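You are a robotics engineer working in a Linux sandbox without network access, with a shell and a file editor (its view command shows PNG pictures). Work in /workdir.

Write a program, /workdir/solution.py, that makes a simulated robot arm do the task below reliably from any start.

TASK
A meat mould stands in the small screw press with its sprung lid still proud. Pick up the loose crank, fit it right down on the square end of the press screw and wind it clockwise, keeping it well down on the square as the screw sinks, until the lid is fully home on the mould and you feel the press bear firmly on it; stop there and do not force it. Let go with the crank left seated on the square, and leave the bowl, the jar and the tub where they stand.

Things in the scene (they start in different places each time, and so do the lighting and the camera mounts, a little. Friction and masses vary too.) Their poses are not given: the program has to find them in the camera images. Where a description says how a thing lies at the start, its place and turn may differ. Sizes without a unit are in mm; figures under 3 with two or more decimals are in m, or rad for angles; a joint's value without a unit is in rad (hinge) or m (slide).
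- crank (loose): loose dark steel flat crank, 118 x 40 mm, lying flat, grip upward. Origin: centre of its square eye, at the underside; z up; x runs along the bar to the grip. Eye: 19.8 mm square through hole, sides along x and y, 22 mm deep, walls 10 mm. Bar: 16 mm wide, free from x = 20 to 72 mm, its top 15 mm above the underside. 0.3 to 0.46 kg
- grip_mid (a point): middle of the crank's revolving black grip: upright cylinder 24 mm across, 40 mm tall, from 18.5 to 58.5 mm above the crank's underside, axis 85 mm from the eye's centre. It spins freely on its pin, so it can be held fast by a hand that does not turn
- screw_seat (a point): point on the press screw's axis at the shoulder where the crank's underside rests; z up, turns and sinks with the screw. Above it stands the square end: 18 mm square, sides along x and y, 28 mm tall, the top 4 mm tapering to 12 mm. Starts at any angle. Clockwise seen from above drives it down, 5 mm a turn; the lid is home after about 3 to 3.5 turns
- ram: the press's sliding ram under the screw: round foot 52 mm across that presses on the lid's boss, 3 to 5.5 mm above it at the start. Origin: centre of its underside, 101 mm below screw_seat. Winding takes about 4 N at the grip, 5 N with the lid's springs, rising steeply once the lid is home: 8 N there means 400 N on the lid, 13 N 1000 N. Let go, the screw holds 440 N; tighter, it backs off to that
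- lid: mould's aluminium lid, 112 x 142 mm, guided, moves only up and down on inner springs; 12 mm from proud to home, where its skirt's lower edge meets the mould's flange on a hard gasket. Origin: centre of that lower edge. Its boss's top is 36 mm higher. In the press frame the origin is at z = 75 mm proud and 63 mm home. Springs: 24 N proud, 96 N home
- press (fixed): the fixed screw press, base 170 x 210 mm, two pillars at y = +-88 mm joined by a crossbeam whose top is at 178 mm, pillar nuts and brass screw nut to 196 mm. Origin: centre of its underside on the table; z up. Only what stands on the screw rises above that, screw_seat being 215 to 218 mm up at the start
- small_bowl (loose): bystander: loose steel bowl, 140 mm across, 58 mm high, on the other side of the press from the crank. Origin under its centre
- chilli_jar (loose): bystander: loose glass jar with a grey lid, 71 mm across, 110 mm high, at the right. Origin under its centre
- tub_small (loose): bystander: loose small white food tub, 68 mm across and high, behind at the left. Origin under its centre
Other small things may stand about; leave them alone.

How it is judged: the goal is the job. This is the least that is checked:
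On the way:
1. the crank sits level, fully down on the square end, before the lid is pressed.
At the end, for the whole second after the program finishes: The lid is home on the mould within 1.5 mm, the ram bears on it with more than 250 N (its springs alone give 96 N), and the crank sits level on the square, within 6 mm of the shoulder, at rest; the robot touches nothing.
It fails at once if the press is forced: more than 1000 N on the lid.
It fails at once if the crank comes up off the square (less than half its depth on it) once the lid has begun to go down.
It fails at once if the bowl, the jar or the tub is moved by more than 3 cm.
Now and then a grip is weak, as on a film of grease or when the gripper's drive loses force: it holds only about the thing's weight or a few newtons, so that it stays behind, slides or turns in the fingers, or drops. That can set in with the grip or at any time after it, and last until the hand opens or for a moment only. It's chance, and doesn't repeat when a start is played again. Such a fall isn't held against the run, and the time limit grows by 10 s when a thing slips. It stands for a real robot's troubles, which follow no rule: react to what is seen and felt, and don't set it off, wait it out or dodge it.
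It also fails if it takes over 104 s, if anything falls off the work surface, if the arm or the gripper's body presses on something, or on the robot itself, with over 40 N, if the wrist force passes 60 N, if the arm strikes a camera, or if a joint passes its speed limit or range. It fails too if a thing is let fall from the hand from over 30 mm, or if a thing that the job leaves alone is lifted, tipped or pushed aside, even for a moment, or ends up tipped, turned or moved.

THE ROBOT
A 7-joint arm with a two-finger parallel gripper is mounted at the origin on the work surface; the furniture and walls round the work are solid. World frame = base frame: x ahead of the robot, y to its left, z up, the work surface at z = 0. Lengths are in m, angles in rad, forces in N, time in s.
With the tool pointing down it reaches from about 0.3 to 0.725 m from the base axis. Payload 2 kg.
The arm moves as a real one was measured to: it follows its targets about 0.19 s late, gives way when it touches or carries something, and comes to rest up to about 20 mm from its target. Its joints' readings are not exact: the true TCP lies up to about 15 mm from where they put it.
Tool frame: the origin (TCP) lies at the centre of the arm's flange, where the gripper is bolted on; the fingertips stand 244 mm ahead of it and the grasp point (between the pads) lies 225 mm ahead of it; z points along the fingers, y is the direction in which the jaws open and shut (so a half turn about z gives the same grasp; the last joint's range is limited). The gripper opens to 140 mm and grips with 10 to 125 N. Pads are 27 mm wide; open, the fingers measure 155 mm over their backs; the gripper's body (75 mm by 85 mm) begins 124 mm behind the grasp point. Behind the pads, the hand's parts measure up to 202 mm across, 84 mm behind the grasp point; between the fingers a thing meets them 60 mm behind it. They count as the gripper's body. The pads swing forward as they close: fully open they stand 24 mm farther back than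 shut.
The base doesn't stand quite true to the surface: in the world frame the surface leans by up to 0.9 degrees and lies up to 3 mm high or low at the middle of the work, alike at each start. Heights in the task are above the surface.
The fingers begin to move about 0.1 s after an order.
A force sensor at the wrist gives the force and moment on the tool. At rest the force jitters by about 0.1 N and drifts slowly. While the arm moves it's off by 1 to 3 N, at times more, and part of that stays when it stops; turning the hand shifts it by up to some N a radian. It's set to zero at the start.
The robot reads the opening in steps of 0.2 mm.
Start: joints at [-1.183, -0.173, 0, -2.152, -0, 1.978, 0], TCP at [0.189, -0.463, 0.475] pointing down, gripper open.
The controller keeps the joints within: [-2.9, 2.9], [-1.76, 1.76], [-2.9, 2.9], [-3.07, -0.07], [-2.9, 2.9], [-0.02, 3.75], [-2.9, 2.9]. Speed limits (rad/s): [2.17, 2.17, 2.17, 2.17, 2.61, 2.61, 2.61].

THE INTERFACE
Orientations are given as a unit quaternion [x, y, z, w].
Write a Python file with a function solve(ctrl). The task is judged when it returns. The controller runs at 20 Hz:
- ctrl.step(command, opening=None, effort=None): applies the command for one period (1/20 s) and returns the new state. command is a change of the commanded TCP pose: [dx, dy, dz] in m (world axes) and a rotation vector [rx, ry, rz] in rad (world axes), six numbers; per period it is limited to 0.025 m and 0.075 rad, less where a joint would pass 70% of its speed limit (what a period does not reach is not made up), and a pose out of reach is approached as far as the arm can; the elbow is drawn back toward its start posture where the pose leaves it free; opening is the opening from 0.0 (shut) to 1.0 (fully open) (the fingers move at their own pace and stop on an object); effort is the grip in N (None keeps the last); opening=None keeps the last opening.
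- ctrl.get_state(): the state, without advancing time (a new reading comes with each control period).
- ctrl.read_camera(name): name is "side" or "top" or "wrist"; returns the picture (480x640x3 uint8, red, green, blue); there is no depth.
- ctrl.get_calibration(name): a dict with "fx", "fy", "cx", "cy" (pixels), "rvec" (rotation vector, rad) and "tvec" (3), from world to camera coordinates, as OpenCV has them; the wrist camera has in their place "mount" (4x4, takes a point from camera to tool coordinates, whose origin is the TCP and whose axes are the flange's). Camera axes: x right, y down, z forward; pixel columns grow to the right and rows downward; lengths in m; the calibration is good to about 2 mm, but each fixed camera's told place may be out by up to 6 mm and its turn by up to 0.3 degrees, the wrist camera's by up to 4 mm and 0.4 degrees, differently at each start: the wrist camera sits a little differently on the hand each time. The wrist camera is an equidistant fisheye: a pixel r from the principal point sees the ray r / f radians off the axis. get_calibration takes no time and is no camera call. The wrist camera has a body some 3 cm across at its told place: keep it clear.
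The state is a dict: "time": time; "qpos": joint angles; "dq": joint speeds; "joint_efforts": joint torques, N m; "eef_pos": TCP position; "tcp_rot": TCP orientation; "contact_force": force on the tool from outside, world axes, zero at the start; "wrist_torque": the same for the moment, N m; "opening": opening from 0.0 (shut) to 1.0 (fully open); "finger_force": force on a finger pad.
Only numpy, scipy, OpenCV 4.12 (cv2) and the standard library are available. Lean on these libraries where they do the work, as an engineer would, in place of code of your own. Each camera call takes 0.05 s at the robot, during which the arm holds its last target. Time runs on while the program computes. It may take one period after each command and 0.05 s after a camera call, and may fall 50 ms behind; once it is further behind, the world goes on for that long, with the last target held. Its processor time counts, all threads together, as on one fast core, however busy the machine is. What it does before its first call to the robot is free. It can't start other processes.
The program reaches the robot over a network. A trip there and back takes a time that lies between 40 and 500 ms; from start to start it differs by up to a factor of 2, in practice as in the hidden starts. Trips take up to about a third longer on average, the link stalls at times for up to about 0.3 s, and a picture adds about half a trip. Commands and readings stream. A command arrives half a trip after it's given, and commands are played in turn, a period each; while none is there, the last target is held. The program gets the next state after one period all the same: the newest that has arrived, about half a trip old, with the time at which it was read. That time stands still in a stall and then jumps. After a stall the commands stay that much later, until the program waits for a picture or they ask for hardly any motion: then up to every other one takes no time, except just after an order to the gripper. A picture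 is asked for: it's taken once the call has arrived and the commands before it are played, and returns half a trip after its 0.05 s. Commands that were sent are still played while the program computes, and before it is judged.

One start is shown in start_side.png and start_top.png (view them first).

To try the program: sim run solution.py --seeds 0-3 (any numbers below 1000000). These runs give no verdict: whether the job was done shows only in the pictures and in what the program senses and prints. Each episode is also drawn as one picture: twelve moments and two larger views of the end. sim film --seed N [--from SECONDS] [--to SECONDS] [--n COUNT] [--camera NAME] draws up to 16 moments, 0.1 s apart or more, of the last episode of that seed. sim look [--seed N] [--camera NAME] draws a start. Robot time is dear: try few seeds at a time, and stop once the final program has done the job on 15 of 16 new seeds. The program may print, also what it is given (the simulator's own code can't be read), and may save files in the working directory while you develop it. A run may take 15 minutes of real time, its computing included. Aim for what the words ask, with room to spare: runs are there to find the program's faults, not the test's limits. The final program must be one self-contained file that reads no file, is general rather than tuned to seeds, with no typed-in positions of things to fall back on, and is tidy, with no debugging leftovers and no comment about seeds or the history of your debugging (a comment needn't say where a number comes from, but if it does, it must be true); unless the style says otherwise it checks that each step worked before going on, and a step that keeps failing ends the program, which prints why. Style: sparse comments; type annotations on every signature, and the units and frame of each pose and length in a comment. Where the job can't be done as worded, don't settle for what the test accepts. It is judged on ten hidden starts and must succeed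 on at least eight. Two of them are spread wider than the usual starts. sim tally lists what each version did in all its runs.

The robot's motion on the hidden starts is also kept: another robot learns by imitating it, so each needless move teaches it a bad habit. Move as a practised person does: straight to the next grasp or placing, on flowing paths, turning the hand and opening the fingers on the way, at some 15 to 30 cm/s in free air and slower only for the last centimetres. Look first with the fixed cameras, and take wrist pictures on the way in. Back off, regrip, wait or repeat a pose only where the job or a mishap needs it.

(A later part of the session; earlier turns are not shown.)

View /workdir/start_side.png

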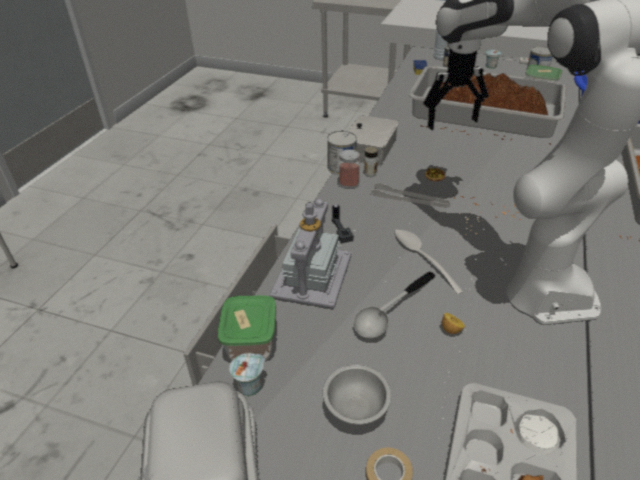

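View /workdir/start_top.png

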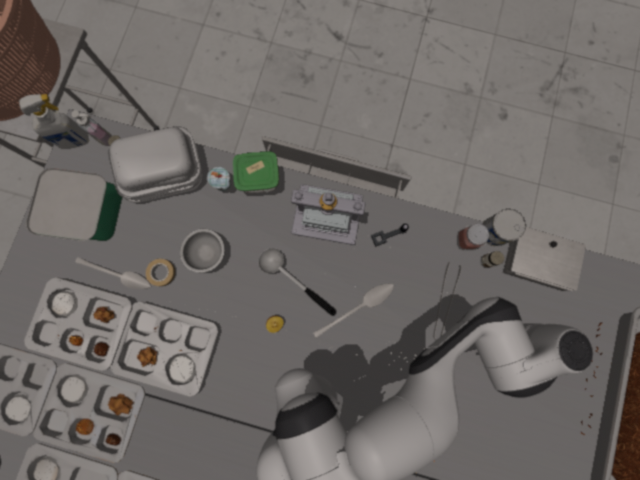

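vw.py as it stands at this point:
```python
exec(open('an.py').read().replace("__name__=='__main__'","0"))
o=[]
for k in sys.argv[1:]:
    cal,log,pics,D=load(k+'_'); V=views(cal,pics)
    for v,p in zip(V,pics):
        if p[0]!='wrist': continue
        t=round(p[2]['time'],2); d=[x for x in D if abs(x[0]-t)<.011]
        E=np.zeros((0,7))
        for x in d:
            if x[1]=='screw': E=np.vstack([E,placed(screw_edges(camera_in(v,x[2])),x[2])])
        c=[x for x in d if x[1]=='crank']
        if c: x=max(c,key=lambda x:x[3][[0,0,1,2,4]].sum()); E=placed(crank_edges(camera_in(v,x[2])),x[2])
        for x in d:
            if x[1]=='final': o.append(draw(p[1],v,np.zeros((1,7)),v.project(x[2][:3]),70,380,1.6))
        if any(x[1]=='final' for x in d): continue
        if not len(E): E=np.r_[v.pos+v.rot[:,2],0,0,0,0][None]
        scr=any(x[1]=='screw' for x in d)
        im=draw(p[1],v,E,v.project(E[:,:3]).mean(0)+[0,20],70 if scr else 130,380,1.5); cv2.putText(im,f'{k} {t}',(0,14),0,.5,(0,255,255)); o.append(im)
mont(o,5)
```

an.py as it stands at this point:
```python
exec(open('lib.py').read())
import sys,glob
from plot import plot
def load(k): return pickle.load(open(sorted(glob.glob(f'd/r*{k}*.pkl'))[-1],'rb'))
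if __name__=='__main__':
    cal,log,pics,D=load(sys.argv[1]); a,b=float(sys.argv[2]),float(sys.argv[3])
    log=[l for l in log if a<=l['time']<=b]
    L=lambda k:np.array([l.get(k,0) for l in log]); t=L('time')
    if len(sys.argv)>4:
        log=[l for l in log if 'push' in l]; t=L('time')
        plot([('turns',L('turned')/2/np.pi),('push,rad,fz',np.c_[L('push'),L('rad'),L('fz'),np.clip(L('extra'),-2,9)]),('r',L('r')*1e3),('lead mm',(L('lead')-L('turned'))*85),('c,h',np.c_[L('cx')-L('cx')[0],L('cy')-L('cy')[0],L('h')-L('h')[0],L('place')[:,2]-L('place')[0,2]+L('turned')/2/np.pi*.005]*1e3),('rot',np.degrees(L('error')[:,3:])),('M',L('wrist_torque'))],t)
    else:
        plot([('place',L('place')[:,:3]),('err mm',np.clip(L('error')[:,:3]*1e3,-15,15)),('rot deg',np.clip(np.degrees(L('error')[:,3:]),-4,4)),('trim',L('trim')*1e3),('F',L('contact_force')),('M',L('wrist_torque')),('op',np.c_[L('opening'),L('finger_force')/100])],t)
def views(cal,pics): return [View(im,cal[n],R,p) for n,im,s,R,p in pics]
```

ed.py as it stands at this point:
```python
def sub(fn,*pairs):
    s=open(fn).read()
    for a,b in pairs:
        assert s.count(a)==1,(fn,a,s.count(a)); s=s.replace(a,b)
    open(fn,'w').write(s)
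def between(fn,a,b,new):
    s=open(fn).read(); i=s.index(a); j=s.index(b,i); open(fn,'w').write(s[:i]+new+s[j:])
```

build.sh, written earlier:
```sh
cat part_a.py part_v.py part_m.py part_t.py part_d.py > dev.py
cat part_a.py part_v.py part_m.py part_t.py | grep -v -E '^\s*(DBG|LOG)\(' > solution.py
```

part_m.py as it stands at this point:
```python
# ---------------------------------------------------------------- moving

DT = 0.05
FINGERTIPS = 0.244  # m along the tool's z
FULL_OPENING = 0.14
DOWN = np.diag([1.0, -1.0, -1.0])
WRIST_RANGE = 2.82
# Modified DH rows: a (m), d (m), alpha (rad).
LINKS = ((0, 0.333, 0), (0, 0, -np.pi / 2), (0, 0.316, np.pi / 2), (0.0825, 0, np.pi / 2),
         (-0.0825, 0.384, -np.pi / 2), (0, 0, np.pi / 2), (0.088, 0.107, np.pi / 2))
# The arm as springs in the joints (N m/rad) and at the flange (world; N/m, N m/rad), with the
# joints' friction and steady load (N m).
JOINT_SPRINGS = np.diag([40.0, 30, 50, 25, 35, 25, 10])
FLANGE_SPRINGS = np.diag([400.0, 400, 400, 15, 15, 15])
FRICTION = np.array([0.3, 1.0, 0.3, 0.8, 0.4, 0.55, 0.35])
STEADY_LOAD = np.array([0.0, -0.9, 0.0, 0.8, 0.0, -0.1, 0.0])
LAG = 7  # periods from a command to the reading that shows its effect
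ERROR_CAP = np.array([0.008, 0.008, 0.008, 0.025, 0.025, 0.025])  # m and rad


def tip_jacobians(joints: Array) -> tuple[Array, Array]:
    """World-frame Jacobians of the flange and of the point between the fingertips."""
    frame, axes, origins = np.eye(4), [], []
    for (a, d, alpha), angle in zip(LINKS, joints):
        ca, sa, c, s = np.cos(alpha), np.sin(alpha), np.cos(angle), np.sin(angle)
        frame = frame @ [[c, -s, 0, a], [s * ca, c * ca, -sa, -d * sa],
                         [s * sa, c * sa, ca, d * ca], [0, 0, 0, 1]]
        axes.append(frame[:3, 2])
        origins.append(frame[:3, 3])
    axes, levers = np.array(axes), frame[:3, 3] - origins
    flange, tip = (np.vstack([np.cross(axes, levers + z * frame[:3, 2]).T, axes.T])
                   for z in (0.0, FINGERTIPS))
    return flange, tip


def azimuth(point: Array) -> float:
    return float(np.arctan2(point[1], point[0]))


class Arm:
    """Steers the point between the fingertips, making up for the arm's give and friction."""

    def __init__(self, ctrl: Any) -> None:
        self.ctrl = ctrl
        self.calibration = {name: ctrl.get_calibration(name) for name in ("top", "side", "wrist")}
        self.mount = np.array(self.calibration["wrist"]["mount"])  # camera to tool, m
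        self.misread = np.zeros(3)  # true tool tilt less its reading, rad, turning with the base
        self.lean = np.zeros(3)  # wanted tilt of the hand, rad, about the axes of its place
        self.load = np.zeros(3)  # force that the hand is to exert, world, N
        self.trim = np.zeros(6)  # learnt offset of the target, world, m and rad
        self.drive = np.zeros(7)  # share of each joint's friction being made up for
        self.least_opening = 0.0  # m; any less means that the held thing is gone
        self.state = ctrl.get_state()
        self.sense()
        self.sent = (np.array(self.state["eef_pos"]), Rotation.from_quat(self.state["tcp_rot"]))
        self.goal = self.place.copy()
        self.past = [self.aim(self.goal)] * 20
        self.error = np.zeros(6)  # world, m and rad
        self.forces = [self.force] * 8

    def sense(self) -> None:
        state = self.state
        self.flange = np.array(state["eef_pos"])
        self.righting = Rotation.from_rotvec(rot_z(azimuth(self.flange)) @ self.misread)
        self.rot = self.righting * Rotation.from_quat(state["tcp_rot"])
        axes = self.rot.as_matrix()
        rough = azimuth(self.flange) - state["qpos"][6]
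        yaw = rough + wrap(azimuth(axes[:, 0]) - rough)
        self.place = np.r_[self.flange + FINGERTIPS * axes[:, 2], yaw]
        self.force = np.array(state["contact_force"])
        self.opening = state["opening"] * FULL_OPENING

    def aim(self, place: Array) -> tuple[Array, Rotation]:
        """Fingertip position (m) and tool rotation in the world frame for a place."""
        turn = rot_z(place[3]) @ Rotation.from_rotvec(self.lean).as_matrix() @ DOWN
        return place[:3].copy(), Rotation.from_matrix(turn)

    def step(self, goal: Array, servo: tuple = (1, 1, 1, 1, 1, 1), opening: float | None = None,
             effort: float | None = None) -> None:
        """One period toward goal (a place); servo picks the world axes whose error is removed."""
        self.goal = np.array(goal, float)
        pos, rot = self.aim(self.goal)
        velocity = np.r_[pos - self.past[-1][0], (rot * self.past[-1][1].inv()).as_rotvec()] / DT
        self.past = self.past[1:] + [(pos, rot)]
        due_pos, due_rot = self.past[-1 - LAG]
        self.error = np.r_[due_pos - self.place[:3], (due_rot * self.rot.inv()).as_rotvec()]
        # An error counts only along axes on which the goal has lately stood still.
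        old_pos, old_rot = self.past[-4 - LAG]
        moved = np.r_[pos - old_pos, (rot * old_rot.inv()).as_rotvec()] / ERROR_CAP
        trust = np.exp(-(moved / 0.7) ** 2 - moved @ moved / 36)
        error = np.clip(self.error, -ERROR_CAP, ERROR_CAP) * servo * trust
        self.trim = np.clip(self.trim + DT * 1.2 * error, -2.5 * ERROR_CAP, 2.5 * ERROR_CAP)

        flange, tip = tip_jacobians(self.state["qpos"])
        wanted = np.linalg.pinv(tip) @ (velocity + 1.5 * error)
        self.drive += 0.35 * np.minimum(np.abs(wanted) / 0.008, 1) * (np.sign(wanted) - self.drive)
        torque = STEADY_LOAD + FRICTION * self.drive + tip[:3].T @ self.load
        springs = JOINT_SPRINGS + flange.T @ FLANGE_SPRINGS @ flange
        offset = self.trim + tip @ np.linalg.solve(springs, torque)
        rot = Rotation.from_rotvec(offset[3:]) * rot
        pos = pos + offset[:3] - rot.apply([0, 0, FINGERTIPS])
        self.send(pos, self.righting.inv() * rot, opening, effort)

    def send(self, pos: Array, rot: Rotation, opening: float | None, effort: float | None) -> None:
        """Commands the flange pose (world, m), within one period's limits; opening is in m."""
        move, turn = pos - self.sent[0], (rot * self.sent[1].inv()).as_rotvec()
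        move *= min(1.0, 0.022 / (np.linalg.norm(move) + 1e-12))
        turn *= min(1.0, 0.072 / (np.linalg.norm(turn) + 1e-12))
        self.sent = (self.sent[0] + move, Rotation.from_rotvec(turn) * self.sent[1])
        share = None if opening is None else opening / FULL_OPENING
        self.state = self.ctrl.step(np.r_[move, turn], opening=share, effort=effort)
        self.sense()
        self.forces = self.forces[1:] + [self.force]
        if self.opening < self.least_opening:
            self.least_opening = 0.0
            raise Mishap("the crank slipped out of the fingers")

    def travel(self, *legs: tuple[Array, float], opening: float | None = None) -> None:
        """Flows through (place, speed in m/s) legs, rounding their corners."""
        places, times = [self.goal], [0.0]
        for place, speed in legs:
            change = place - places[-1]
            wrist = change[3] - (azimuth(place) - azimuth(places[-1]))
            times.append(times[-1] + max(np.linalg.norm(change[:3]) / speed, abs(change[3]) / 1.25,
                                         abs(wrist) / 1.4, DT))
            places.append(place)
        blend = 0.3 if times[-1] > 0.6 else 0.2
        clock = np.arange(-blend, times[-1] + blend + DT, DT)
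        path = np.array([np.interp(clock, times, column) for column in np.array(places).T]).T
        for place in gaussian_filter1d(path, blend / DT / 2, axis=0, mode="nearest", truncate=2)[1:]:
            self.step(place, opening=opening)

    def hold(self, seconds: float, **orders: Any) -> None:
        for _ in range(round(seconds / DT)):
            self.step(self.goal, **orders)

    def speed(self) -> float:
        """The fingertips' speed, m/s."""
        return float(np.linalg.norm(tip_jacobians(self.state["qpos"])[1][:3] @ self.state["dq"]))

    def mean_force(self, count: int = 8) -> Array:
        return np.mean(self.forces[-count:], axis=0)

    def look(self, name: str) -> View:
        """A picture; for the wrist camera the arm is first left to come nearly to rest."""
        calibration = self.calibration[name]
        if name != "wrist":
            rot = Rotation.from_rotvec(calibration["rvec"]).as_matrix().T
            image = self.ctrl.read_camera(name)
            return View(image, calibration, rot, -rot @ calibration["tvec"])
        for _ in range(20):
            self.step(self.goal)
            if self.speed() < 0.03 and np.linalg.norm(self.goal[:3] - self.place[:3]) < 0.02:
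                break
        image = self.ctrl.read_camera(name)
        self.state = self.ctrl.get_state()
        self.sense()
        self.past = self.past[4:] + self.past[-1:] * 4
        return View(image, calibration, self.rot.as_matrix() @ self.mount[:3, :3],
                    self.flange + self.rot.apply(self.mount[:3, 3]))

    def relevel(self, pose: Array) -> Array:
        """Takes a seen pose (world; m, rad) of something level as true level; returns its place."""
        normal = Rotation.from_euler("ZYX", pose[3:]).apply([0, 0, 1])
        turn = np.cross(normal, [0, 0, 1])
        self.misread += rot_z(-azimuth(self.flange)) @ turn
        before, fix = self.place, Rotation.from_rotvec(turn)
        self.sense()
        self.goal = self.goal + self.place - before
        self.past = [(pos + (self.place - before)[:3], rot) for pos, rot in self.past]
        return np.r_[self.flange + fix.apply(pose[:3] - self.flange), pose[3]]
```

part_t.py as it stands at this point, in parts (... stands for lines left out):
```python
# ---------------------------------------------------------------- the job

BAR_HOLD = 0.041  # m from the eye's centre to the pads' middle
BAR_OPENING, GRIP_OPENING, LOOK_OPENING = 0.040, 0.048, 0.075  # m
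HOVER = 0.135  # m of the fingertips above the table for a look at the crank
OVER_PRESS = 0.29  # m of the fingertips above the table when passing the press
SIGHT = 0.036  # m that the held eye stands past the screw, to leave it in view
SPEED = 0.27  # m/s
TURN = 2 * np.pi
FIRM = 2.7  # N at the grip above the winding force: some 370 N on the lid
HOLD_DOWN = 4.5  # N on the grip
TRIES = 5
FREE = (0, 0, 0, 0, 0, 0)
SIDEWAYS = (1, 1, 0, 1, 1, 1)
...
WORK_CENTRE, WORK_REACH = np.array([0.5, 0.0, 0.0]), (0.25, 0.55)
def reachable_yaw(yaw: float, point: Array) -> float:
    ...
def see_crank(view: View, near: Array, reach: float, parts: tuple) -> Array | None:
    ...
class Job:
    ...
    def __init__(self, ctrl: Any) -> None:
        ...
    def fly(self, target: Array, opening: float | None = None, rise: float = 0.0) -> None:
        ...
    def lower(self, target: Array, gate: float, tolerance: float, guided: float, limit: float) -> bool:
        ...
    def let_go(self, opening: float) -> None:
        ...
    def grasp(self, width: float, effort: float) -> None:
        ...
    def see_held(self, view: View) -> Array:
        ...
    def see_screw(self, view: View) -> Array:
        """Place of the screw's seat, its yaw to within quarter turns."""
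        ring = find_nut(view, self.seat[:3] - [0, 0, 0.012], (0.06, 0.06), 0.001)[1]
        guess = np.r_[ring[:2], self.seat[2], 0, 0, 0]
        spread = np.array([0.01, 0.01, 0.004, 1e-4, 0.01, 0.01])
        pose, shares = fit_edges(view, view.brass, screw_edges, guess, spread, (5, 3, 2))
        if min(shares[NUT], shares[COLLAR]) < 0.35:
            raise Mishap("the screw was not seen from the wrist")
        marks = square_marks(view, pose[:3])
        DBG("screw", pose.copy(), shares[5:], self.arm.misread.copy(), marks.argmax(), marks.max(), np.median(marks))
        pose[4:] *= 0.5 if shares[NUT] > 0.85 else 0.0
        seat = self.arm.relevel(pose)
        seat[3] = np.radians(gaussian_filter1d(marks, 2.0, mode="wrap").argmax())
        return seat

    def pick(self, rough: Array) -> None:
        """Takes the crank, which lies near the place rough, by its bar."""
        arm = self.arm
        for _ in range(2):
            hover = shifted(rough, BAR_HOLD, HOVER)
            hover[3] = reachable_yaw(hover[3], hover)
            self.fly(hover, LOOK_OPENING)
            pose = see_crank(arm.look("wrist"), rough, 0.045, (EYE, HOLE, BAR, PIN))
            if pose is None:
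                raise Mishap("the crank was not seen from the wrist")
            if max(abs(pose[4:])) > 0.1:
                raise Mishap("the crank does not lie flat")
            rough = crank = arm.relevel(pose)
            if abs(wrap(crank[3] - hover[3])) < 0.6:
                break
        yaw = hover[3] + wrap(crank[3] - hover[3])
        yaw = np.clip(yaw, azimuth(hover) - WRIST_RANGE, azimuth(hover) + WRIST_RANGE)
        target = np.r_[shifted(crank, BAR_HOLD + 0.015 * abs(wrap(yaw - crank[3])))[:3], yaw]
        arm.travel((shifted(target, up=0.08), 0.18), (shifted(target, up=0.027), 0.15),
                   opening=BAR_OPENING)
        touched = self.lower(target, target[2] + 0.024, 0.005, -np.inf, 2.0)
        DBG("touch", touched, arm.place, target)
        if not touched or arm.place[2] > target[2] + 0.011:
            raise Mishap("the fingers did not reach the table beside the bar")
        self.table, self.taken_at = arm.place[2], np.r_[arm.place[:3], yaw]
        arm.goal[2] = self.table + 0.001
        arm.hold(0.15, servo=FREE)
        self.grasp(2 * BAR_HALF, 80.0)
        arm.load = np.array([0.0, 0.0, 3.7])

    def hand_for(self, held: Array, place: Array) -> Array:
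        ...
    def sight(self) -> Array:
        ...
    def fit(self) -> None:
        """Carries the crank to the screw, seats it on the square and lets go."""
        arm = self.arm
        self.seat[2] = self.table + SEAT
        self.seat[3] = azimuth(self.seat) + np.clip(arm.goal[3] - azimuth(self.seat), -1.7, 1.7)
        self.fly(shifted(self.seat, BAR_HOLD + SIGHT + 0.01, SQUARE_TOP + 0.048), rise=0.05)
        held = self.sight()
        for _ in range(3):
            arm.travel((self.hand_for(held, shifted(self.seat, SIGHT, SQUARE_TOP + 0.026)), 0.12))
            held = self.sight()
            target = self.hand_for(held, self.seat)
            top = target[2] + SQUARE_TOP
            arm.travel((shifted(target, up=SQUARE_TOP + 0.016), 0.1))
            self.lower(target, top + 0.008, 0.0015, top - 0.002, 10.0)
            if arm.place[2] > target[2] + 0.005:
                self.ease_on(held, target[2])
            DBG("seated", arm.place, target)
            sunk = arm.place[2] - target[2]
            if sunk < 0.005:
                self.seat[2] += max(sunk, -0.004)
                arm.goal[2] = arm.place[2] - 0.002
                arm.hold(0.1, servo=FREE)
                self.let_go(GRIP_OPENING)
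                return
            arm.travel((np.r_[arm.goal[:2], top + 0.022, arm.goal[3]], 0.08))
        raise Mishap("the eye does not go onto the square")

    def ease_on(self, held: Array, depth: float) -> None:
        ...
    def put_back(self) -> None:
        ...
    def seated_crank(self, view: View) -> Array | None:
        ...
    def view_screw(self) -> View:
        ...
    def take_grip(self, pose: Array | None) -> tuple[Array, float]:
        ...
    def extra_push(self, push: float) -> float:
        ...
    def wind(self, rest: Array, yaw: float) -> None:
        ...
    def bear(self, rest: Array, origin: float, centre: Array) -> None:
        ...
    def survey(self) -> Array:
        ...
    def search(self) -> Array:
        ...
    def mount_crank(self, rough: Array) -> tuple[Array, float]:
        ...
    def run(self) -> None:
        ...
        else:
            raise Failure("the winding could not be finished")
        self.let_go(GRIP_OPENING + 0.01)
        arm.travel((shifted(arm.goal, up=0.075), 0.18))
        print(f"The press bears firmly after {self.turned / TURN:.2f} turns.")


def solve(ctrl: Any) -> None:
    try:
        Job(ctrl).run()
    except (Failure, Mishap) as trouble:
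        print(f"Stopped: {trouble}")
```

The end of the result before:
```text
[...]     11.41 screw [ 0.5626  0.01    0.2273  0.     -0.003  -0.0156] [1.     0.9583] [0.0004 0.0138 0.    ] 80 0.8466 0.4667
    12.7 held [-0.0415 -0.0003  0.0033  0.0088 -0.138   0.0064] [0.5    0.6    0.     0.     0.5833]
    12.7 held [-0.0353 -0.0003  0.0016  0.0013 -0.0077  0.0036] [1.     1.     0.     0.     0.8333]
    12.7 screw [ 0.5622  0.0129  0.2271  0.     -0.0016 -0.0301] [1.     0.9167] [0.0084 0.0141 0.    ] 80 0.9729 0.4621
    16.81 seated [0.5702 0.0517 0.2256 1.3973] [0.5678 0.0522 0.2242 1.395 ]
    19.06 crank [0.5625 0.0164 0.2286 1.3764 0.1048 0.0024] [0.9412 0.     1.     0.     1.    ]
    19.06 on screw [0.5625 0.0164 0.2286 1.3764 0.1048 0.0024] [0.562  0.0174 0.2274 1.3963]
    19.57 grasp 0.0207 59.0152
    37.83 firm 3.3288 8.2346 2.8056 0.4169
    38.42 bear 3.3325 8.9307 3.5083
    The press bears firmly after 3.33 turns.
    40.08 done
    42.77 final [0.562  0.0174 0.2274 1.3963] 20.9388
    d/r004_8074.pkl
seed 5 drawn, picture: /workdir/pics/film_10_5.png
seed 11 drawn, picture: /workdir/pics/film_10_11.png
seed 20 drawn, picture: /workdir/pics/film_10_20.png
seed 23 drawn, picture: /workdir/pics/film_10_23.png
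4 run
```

```bash
cd /workdir; python3 vw.py 005 007 006 004; python3 an.py 005_ 0 22
```

View /workdir/m.png

View /workdir/p.png

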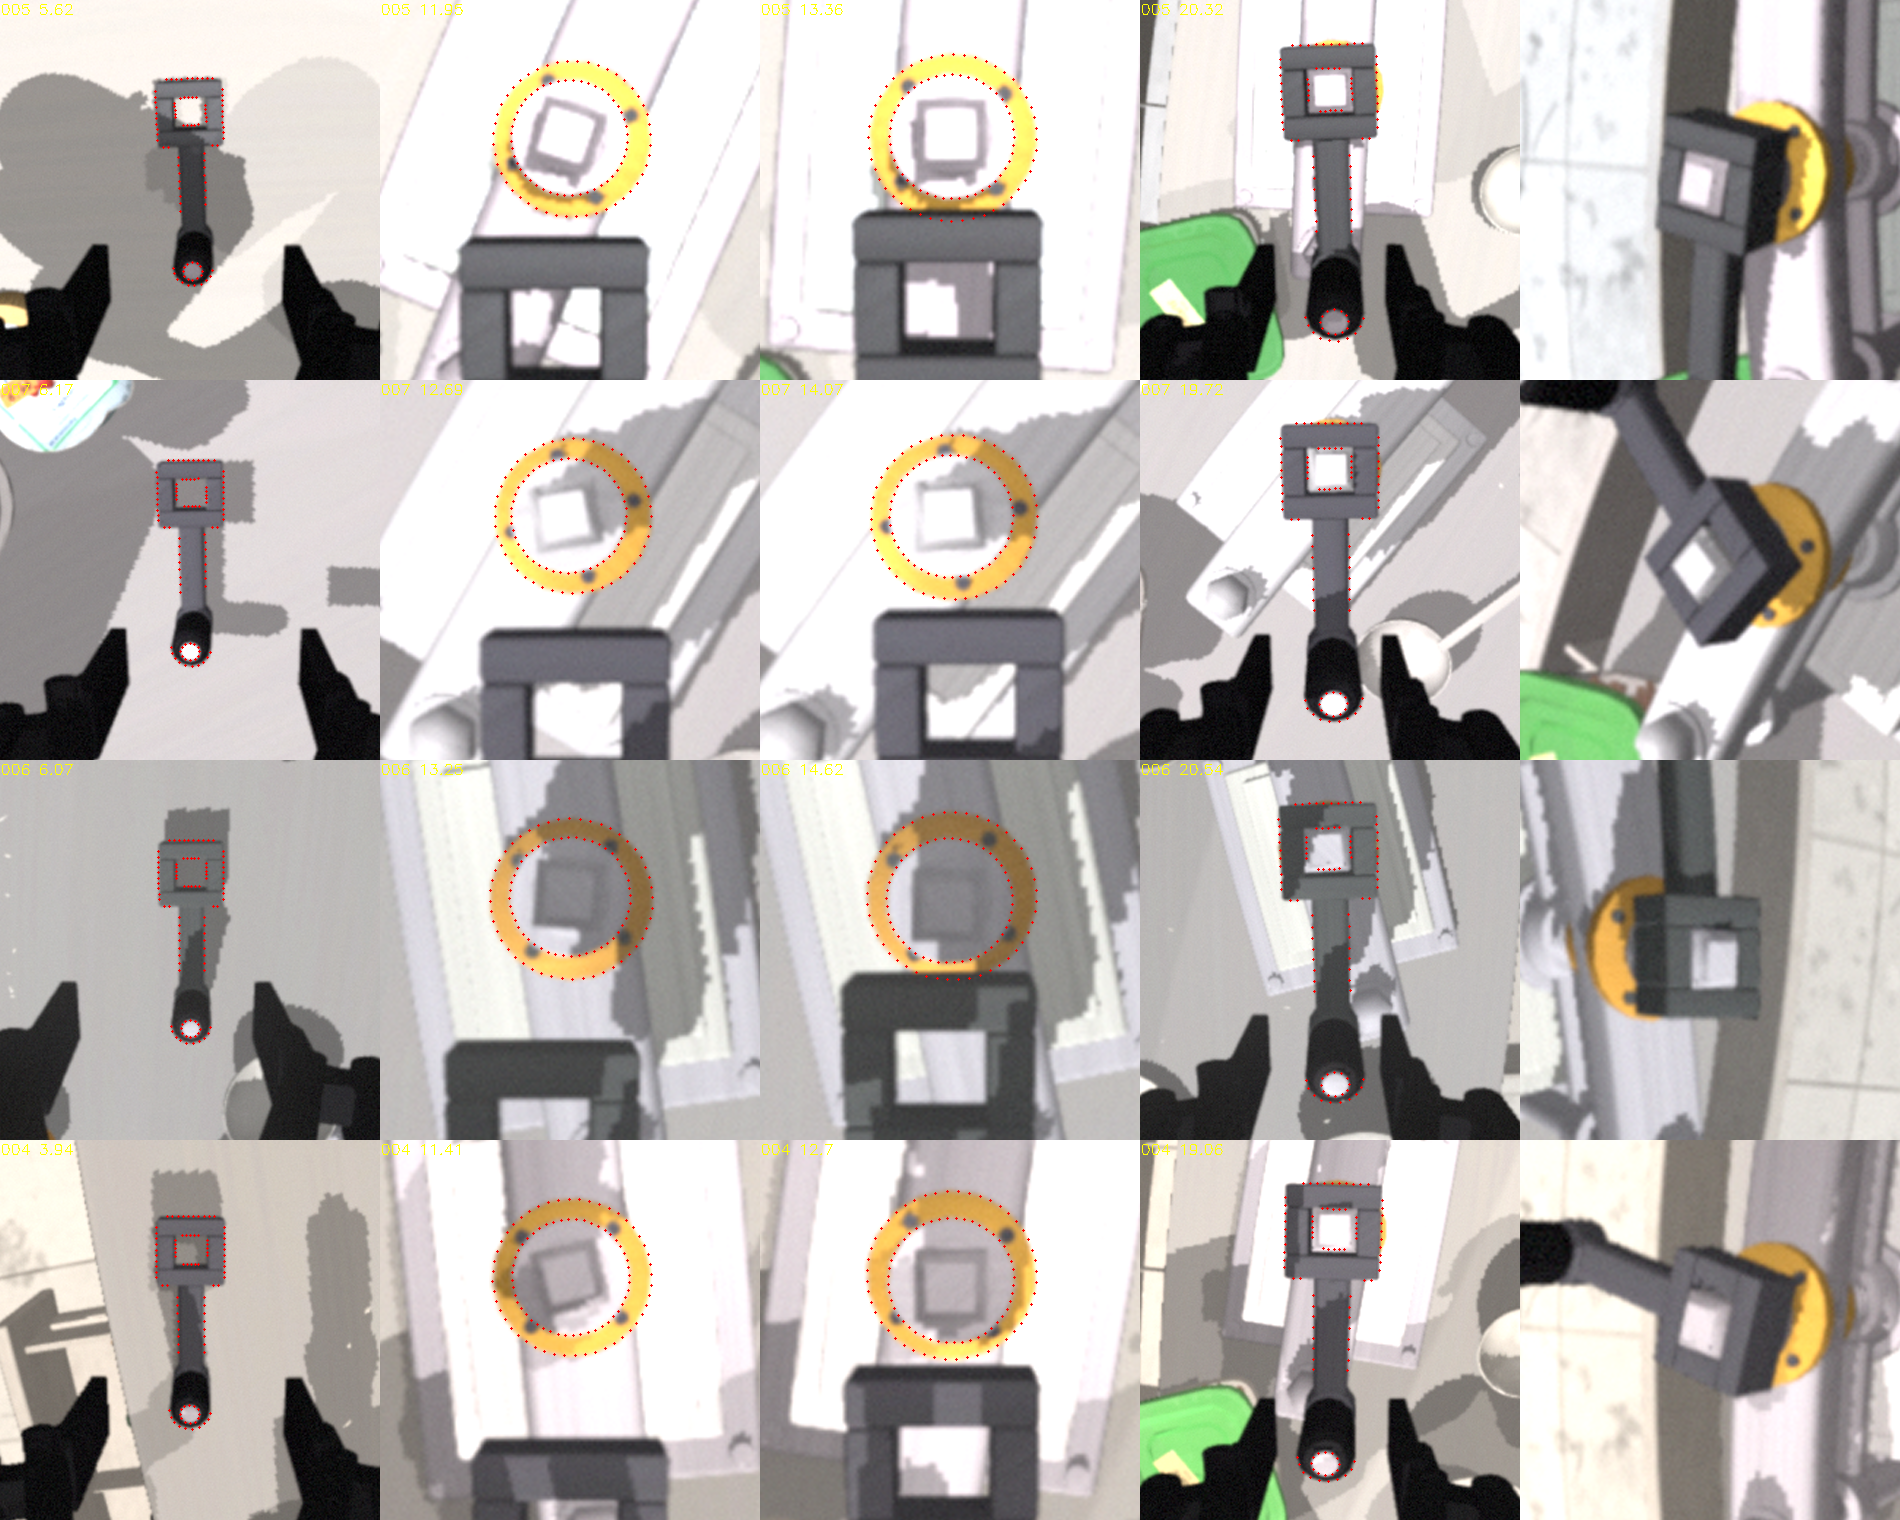

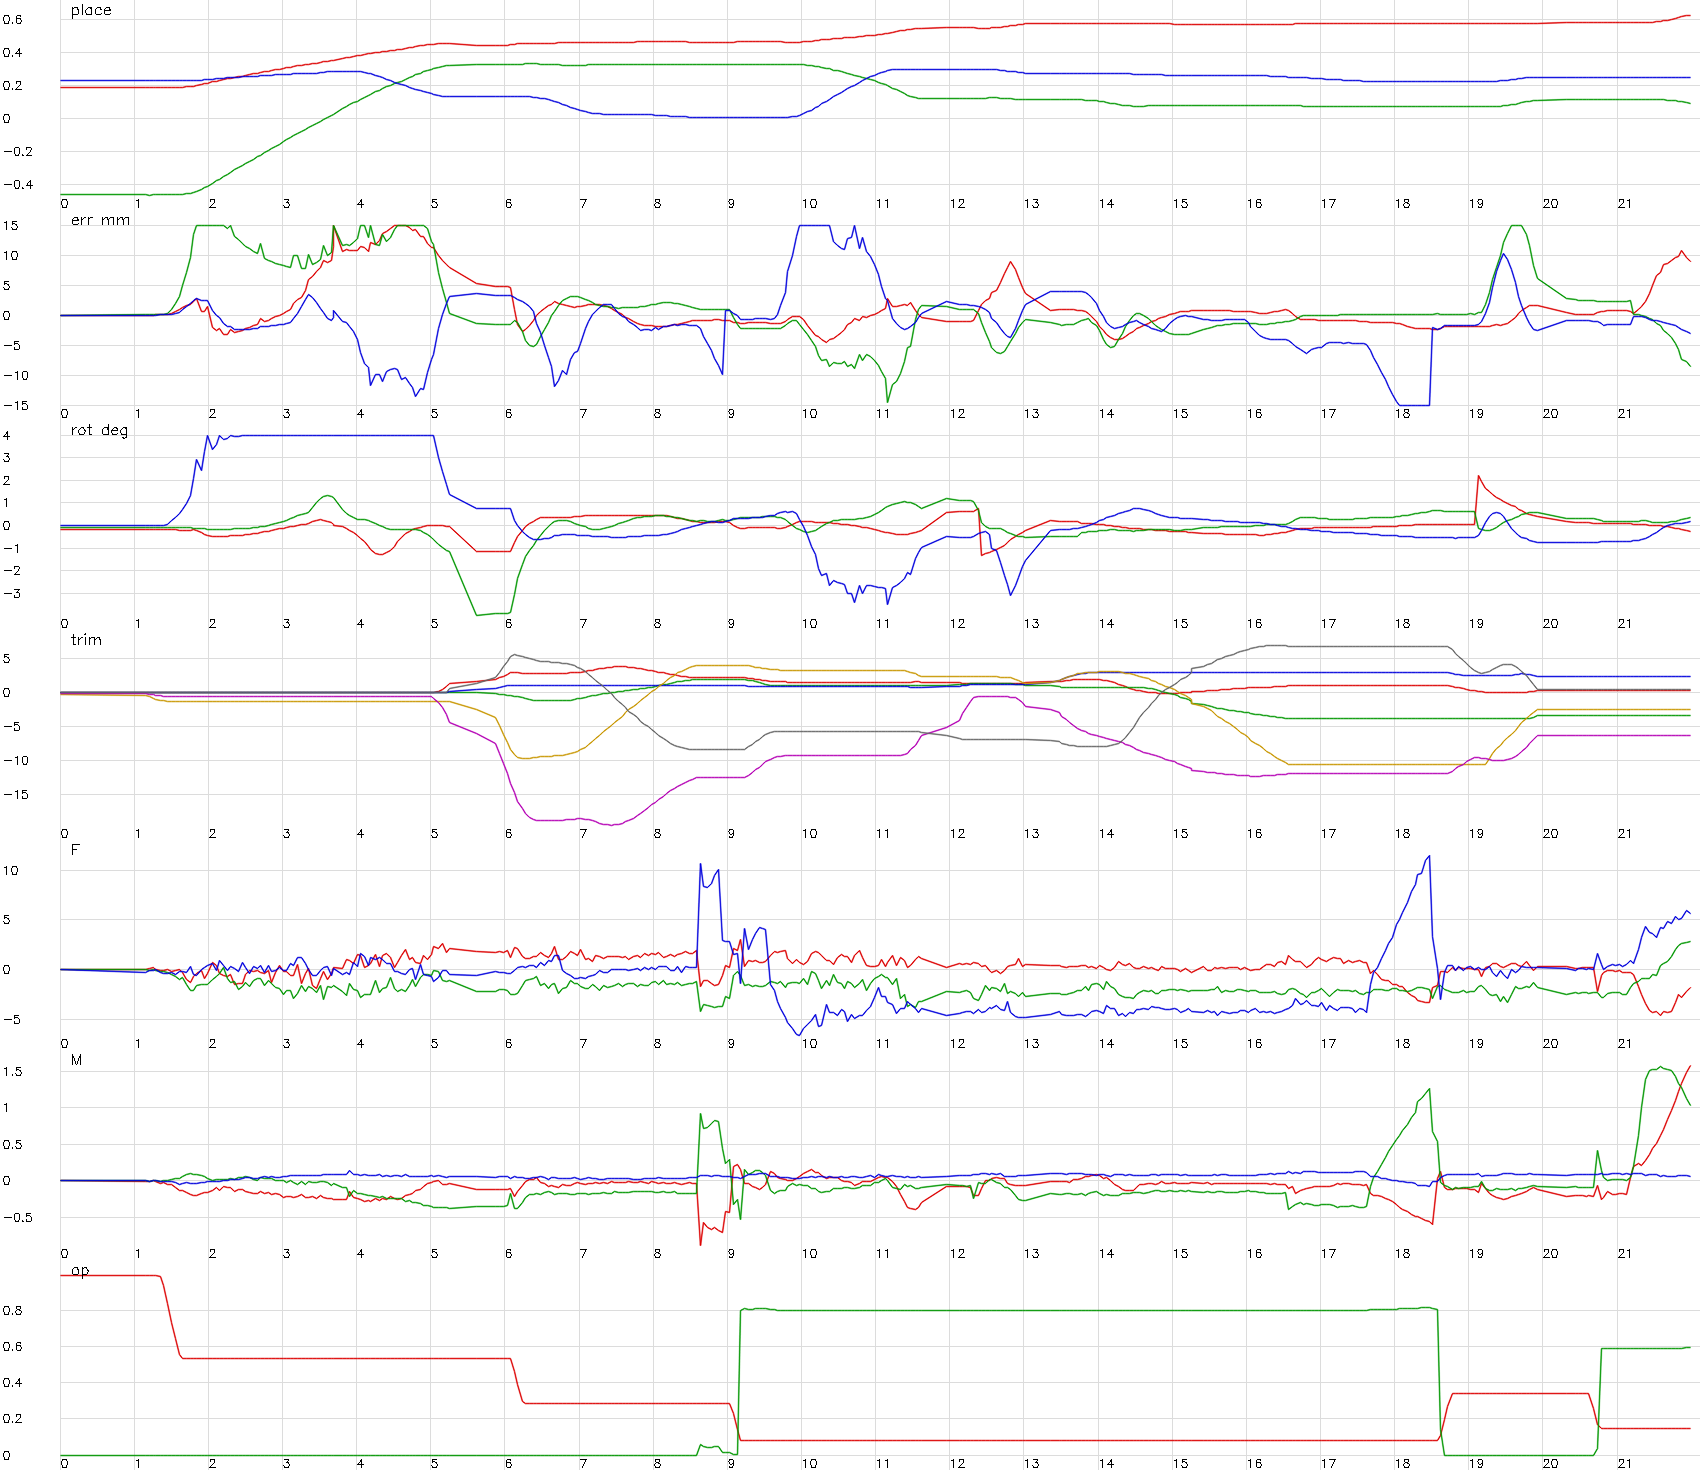

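```bash
cd /workdir; python3 - <<'E'
from ed import *
sub('part_m.py',
("        self.misread = np.zeros(3)  # true tool tilt less its reading, rad, turning with the base\n","        self.righting = Rotation.from_rotvec(MISREAD)\n"),
("        self.load = np.zeros(3)","        self.tilt = np.zeros(3)  # the same, as far as it has been blended in\n        self.load = np.zeros(3)"),
("        self.righting = Rotation.from_rotvec(rot_z(azimuth(self.flange)) @ self.misread)\n",""),
("        self.goal = self.place.copy()\n","        self.goal = self.place.copy()\n        self.tilt = rot_z(-self.goal[3]) @ MISREAD\n"),
("        self.tilt = np.zeros(3)  # the same, as far as it has been blended in\n",""),
("        self.tilt = rot_z(-self.goal[3]) @ MISREAD\n","        self.tilt = rot_z(-self.goal[3]) @ MISREAD  # lean, as far as it has been blended in\n"),
("Rotation.from_rotvec(self.lean).as_matrix() @ DOWN","Rotation.from_rotvec(self.tilt).as_matrix() @ DOWN"),
("        self.goal = np.array(goal, float)\n","        self.goal = np.array(goal, float)\n        self.tilt += np.clip(0.4 * (self.lean - self.tilt), -0.008, 0.008)\n"),
("LAG = 7 ","MISREAD = np.array([0.025, 0.017, 0.0])  # the tool's tilt to the table less its reading; world, rad\nLAG = 7 "),
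)
between('part_m.py',"    def relevel(","        return np.r_[self.flange + fix",'''    def relevel(self, pose: Array, gain: float) -> Array:
        """Corrects the tool's tilt by the seen pose (world; m, rad) of a level thing.

        Returns that thing's place.
        """
        turn = gain * np.cross(Rotation.from_euler("ZYX", pose[3:]).apply([0, 0, 1]), [0, 0, 1])
        before, fix = self.place, Rotation.from_rotvec(turn)
        self.righting = fix * self.righting
        self.sense()
        self.goal = self.goal + self.place - before
        self.tilt += rot_z(-self.goal[3]) @ turn
        self.past = [(pos + (self.place - before)[:3], fix * rot) for pos, rot in self.past]
''')
sub('part_t.py',
("BAR_HOLD = 0.041","BAR_HOLD = 0.043"),
("        pose[4:] *= 0.5 if shares[NUT] > 0.85 else 0.0\n        seat = self.arm.relevel(pose)\n","        seat = self.arm.relevel(pose, 0.3 if shares[NUT] > 0.85 else 0.0)\n"),
("arm.relevel(pose)","arm.relevel(pose, 0.25)"),
("self.arm.misread.copy()","self.arm.righting.as_rotvec()"),
("SIGHT = 0.036","SIGHT = 0.038"),
("SIGHT + 0.01,","SIGHT + 0.006,"),
("def solve(ctrl: Any) -> None:\n","def solve(ctrl: Any) -> None:\n    cv2.setNumThreads(1)\n"),
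)
E
sh build.sh; sim run dev.py --seeds 100-107 | grep -v -E "final|done|drawn|grasp"
```

```text
seed 100: ran (45.43 s, 2.02 s of it while the program computed)
  peaks (forces smoothed over 0.04 s; joint_speed as a share of its limit): {'wrist_N': 12.58, 'joint_speed': 0.46}
  printed:
    0.0 survey [0.564 0.004 0.2   0.   ] 0.826 [0.5292 0.3944 0.     2.643 ]
    5.63 crank [ 0.5435  0.4131  0.0057  2.6614  0.0201 -0.0079] [1.     0.95   0.9375 0.     1.    ]
    8.77 touch True [0.5044 0.4335 0.0063 2.6546] [0.5034 0.4331 0.0055 2.6614]
    12.29 held [-0.0398 -0.0011 -0.0029 -0.0075 -0.0165 -0.0121] [0.9118 1.     0.     0.     1.    ]
    12.29 screw [ 0.5683  0.0157  0.2227  0.      0.0169 -0.0028] [1.     0.9375] [ 0.0256  0.0224 -0.0001] 52 0.8583 0.6126
    14.03 held [-0.0397 -0.0012 -0.0032 -0.0061 -0.0211 -0.011 ] [1. 1. 0. 0. 1.]
    14.03 screw [ 0.5699  0.0138  0.2225 -0.     -0.0028  0.0038] [1.     0.8958] [0.0264 0.0173 0.    ] 54 0.878 0.5746
    18.18 seated [0.5382 0.0355 0.2251 2.5046] [0.5371 0.0363 0.2249 2.5019]
    20.18 crank [ 0.57    0.0119  0.2248  2.4922  0.0933 -0.016 ] [1. 0. 1. 0. 1.]
    20.18 on screw [ 0.57    0.0119  0.2248  2.4922  0.0933 -0.016 ] [0.5696 0.0135 0.2227 2.4958]
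    38.42 firm 3.2569 8.3893 2.833 0.4623
    39.12 bear 3.2662 8.9677 3.4189
    The press bears firmly after 3.27 turns.
    d/r010_4475.pkl
seed 101: ran (59.38 s, 2.53 s of it while the program computed)
  peaks (forces smoothed over 0.04 s; joint_speed as a share of its limit): {'wrist_N': 11.46, 'joint_speed': 0.39}
  printed:
    0.0 survey [ 0.574 -0.016  0.2    0.   ] 0.905 [ 0.5044 -0.261   0.      5.1063]
    4.51 crank [ 0.4994 -0.2678  0.0116  5.1166 -0.0134  0.0004] [1. 1. 1. 0. 1.]
    7.51 touch True [ 0.5152 -0.3085  0.0106 -1.1649] [ 0.5158 -0.3062  0.0117 -1.1666]
    Trying again: the crank slipped out of the fingers
    11.66 crank [ 0.4966 -0.2654  0.0119 -1.1618  0.0005 -0.0061] [1.     1.     0.9375 0.     1.    ]
    12.84 crank [ 0.4965 -0.2653  0.0119 -1.1565 -0.0083  0.0015] [1. 1. 1. 0. 1.]
    16.1 touch True [ 0.5139 -0.3039  0.0109 -1.1578] [ 0.5133 -0.304   0.012  -1.1565]
    19.55 held [-0.0407 -0.0007 -0.0017  0.0054 -0.0123 -0.002 ] [0.9706 1.     0.     0.     1.    ]
    19.55 screw [ 0.5757 -0.0177  0.2268 -0.      0.0012  0.0033] [0.9375 0.9167] [0.0298 0.0196 0.    ] 87 0.9392 0.5552
    21.05 held [-0.0407 -0.0007 -0.0015  0.0017 -0.0117 -0.0053] [1. 1. 0. 0. 1.]
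    21.05 screw [ 0.5758 -0.0175  0.2248  0.     -0.008   0.0016] [1.     0.9167] [0.0288 0.0192 0.    ] 87 0.9339 0.5163
    24.73 seated [ 0.5751 -0.0588  0.2279 -1.626 ] [ 0.5736 -0.0583  0.2258 -1.6248]
    26.79 crank [ 0.5757 -0.0169  0.2292 -1.6122  0.0934 -0.0147] [0.8824 0.     1.     0.     1.    ]
    26.79 on screw [ 0.5757 -0.0169  0.2292 -1.6122  0.0934 -0.0147] [ 0.5751 -0.0176  0.2269 -1.6232]
    53.12 firm 3.5378 9.15 2.8442 0.5713
    53.71 bear 3.5448 10.3228 3.968
    The press bears firmly after 3.54 turns.
    d/r011_1999.pkl
seed 102: ran (43.03 s, 1.57 s of it while the program computed)
  peaks (forces smoothed over 0.04 s; joint_speed as a share of its limit): {'wrist_N': 12.82, 'joint_speed': 0.56}
  printed:
    0.0 survey [0.532 0.016 0.2   0.   ] 0.8954 [ 0.5154 -0.282   0.      3.5605]
    3.65 crank [ 0.5068 -0.2905  0.0054  3.5309 -0.0176  0.0079] [0.8824 0.6    1.     0.     1.    ]
    6.72 touch True [ 0.4682 -0.3072  0.0101 -2.7496] [ 0.4682 -0.3056  0.0055 -2.7523]
    10.31 held [-0.0465 -0.0014 -0.0062 -0.0001 -0.0035  0.0005] [1.     1.     0.     0.     0.4167]
    10.31 screw [ 0.5307  0.0123  0.221  -0.     -0.0156  0.0133] [1.     0.9375] [0.0285 0.0137 0.0001] 71 0.793 0.4925
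    12.0 held [-0.0464 -0.0014 -0.007  -0.0004 -0.0139 -0.0059] [0.8824 1.     0.     0.     1.    ]
    12.0 screw [ 0.5297  0.0123  0.2204 -0.     -0.0185 -0.0023] [1.     0.9167] [ 0.0245  0.0184 -0.    ] 72 0.7813 0.489
    15.81 seated [ 0.5158 -0.0312  0.2253 -1.9062] [ 0.5142 -0.0318  0.2267 -1.902 ]
    17.76 crank [ 0.5287  0.0132  0.2217 -1.8763  0.0596 -0.0202] [0.8824 0.     0.9375 0.     1.    ]
    17.76 on screw [ 0.5287  0.0132  0.2217 -1.8763  0.0596 -0.0202] [ 0.528   0.0126  0.219  -1.9024]
    37.14 firm 3.2827 8.2077 2.867 0.4936
    37.73 bear 3.29 9.5558 4.2559
    The press bears firmly after 3.29 turns.
    d/r009_1098.pkl
seed 103: ran (42.84 s, 1.46 s of it while the program computed)
  peaks (forces smoothed over 0.04 s; joint_speed as a share of its limit): {'wrist_N': 13.8, 'joint_speed': 0.39}
  printed:
    0.0 survey [ 0.536 -0.022  0.2    0.   ] 0.9229 [0.399 0.398 0.    5.994]
    5.23 crank [ 0.4105  0.3979  0.0036  5.9299 -0.0156  0.0111] [0.7647 0.75   0.9375 0.     1.    ]
    8.42 touch True [ 0.4493  0.3828  0.0053 -0.3698] [ 0.4492  0.3825  0.0037 -0.3533]
    13.04 held [-0.0445  0.0008 -0.0034  0.003  -0.0092  0.007 ] [0.9706 1.     0.     0.     1.    ]
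    13.04 screw [ 0.5383 -0.0317  0.2242 -0.     -0.0046  0.0238] [1.     0.9167] [ 0.0238  0.0216 -0.0001] 24 0.9486 0.5443
    14.96 held [-0.0446  0.0008 -0.0028  0.0035 -0.01    0.0068] [1. 1. 0. 0. 1.]
    14.96 screw [ 0.5364 -0.0335  0.2233 -0.     -0.0024  0.004 ] [1.     0.8958] [ 0.0166  0.023  -0.0002] 23 0.8616 0.5063
    19.57 seated [ 0.5798 -0.0173  0.2255  0.4013] [ 0.5776 -0.0174  0.2258  0.3979]
    22.1 crank [ 0.5367 -0.0336  0.2257  0.3906  0.0962  0.003 ] [1. 0. 1. 0. 1.]
    22.1 on screw [ 0.5367 -0.0336  0.2257  0.3906  0.0962  0.003 ] [ 0.5361 -0.0339  0.2231  0.4014]
    37.02 firm 3.0724 8.6736 2.7933 0.3883
    37.62 bear 3.0741 9.0103 3.1188
    The press bears firmly after 3.07 turns.
    d/r008_1105.pkl
seed 104: ran (42.79 s, 2.16 s of it while the program computed)
  peaks (forces smoothed over 0.04 s; joint_speed as a share of its limit): {'wrist_N': 10.58, 'joint_speed': 0.37}
  printed:
    0.0 survey [0.558 0.026 0.2   0.   ] 0.907 [0.4099 0.3763 0.     0.3939]
    5.47 crank [ 0.4276  0.3829  0.0037  0.3693 -0.0015  0.0088] [1.     0.75   0.9375 0.     1.    ]
    8.56 touch True [0.4682 0.3966 0.0056 0.3569] [0.4679 0.3976 0.0037 0.3693]
    12.18 held [-0.0442 -0.0019 -0.0029  0.0007 -0.0137  0.005 ] [1. 1. 0. 0. 1.]
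    12.18 screw [0.5713 0.0237 0.2253 0.     0.01   0.0152] [0.8125 0.8958] [ 0.0228  0.0166 -0.    ] 11 1.0453 0.5752
    13.62 held [-0.0442 -0.0018 -0.0029  0.0016 -0.0176  0.0078] [1. 1. 0. 0. 1.]
    13.62 screw [ 0.5716  0.0233  0.2246 -0.     -0.0033  0.0171] [0.8333 0.9167] [ 0.0228  0.0166 -0.    ] 12 0.8585 0.5165
    18.0 seated [0.615  0.0341 0.2258 0.2266] [0.6143 0.035  0.2267 0.2252]
    19.86 crank [ 0.5714  0.023   0.2264  0.2281  0.0669 -0.0004] [1. 0. 1. 0. 1.]
    19.86 on screw [ 0.5714  0.023   0.2264  0.2281  0.0669 -0.0004] [0.5716 0.0233 0.2236 0.2269]
    36.96 firm 3.1431 8.7412 2.7813 0.4913
    37.55 bear 3.1459 9.4365 3.4766
    The press bears firmly after 3.15 turns.
    d/r012_2996.pkl
seed 105: ran (48.26 s, 1.05 s of it while the program computed)
  peaks (forces smoothed over 0.04 s; joint_speed as a share of its limit): {'wrist_N': 13.09, 'joint_speed': 0.45}
  printed:
    0.0 survey [0.558 0.068 0.2   0.   ] 0.9037 [ 0.5404 -0.3271  0.      1.91  ]
    3.92 crank [ 0.5308 -0.3422  0.0116  1.891   0.004   0.0116] [0.8529 1.     1.     0.     1.    ]
    7.02 touch True [ 0.518  -0.3021  0.0106  1.8916] [ 0.5181 -0.3007  0.0115  1.891 ]
    10.97 held [-0.0426  0.0021 -0.0024  0.0117 -0.0093  0.0023] [0.9412 1.     0.     0.     0.9167]
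    10.97 screw [ 0.5583  0.0569  0.2227 -0.     -0.0058  0.0261] [1.     0.9375] [0.0269 0.0146 0.    ] 41 1.0997 0.7419
    12.62 held [-0.0426  0.002  -0.0028  0.0108  0.0005 -0.0019] [0.8824 1.     0.     0.     1.    ]
    12.62 screw [ 0.5591  0.0559  0.2236 -0.     -0.0077  0.0007] [0.8542 0.9167] [ 0.019   0.0163 -0.    ] 40 0.8366 0.6045
    16.74 seated [0.534  0.0909 0.2263 2.2426] [0.5336 0.0905 0.2264 2.2406]
    18.62 crank [ 0.5592  0.0553  0.2254  2.2975  0.0504 -0.0064] [0.8235 0.     0.9375 0.     1.    ]
    18.62 on screw [ 0.5592  0.0553  0.2254  2.2975  0.0504 -0.0064] [0.5584 0.0558 0.2235 2.2515]
    42.13 firm 3.4147 8.6983 2.8208 0.5562
    42.73 bear 3.4211 9.0253 3.1695
    The press bears firmly after 3.42 turns.
    d/r013_0317.pkl
seed 106: ran (47.98 s, 2.04 s of it while the program computed)
  peaks (forces smoothed over 0.04 s; joint_speed as a share of its limit): {'wrist_N': 11.64, 'joint_speed': 0.33}
  printed:
    0.0 survey [ 0.572 -0.058  0.2    0.   ] 0.8584 [0.4994 0.2455 0.     0.758 ]
    5.98 crank [ 0.5072  0.2545  0.006   0.7135 -0.0114 -0.006 ] [1. 1. 1. 0. 1.]
    9.12 touch True [0.539  0.2821 0.0065 0.707 ] [0.5386 0.2824 0.0061 0.7135]
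    12.51 held [-0.0443 -0.0008 -0.002   0.0018 -0.0103  0.0024] [0.9412 1.     0.     0.     1.    ]
    12.51 screw [ 0.5759 -0.0559  0.2268 -0.      0.0029 -0.0004] [1.     0.8958] [ 0.0243  0.0201 -0.    ] 60 0.6972 0.3711
    13.88 held [-0.0444 -0.0009 -0.0017  0.0033 -0.0106  0.0001] [1. 1. 0. 0. 1.]
    13.88 screw [ 0.5762 -0.0571  0.2255 -0.     -0.0023  0.0048] [1.     0.8958] [ 0.0244  0.0193 -0.    ] 59 0.7408 0.4005
    17.57 seated [ 0.6006 -0.0191  0.2278  1.0346] [ 0.5982 -0.0192  0.2269  1.0265]
    19.68 crank [ 0.5774 -0.0583  0.2291  1.0417  0.099  -0.0006] [0.8529 0.     1.     0.     1.    ]
    19.68 on screw [ 0.5774 -0.0583  0.2291  1.0417  0.099  -0.0006] [ 0.576  -0.0576  0.2266  1.0297]
    42.36 firm 3.476 8.6759 2.7242 0.4443
    42.96 bear 3.4875 10.4265 4.4747
    The press bears firmly after 3.49 turns.
    d/r014_1451.pkl
seed 107: ran (45.93 s, 1.93 s of it while the program computed)
  peaks (forces smoothed over 0.04 s; joint_speed as a share of its limit): {'wrist_N': 12.87, 'joint_speed': 0.55}
  printed:
    0.0 survey [ 0.556 -0.006  0.2    0.   ] 0.9196 [ 0.4705 -0.3641  0.      3.2213]
    4.54 crank [ 0.4648 -0.3635  0.0079  3.221  -0.006   0.005 ] [0.9118 1.     1.     0.     1.    ]
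    7.43 touch True [ 0.4218 -0.3672  0.0103 -3.0603] [ 0.4224 -0.3664  0.0079 -3.0622]
    10.78 held [-0.0452 -0.0006 -0.0043  0.0045 -0.0111 -0.0075] [1. 1. 0. 0. 1.]
    10.78 screw [ 0.559  -0.0028  0.2222 -0.      0.0018 -0.0009] [1.     0.8542] [0.0264 0.0156 0.    ] 80 0.8364 0.5363
    11.89 held [-0.0452 -0.0006 -0.0043  0.0031 -0.0127 -0.0094] [1. 1. 0. 0. 1.]
    11.89 screw [ 0.5603 -0.0023  0.2217  0.      0.0041  0.0003] [1.   0.75] [0.0266 0.0151 0.    ] 79 0.8208 0.5206
    15.42 seated [ 0.554  -0.0469  0.2273 -1.7489] [ 0.5533 -0.0469  0.2254 -1.7484]
    17.23 crank [ 0.5608 -0.0009  0.2262 -1.7369  0.1004 -0.0079] [0.9118 0.     1.     0.     1.    ]
    17.23 on screw [ 0.5608 -0.0009  0.2262 -1.7369  0.1004 -0.0079] [ 0.5607 -0.0023  0.2236 -1.7453]
    39.56 firm 3.5011 8.7211 2.9664 0.352
    40.17 bear 3.5149 10.5833 4.865
    The press bears firmly after 3.51 turns.
    d/r015_8044.pkl
8 run
```

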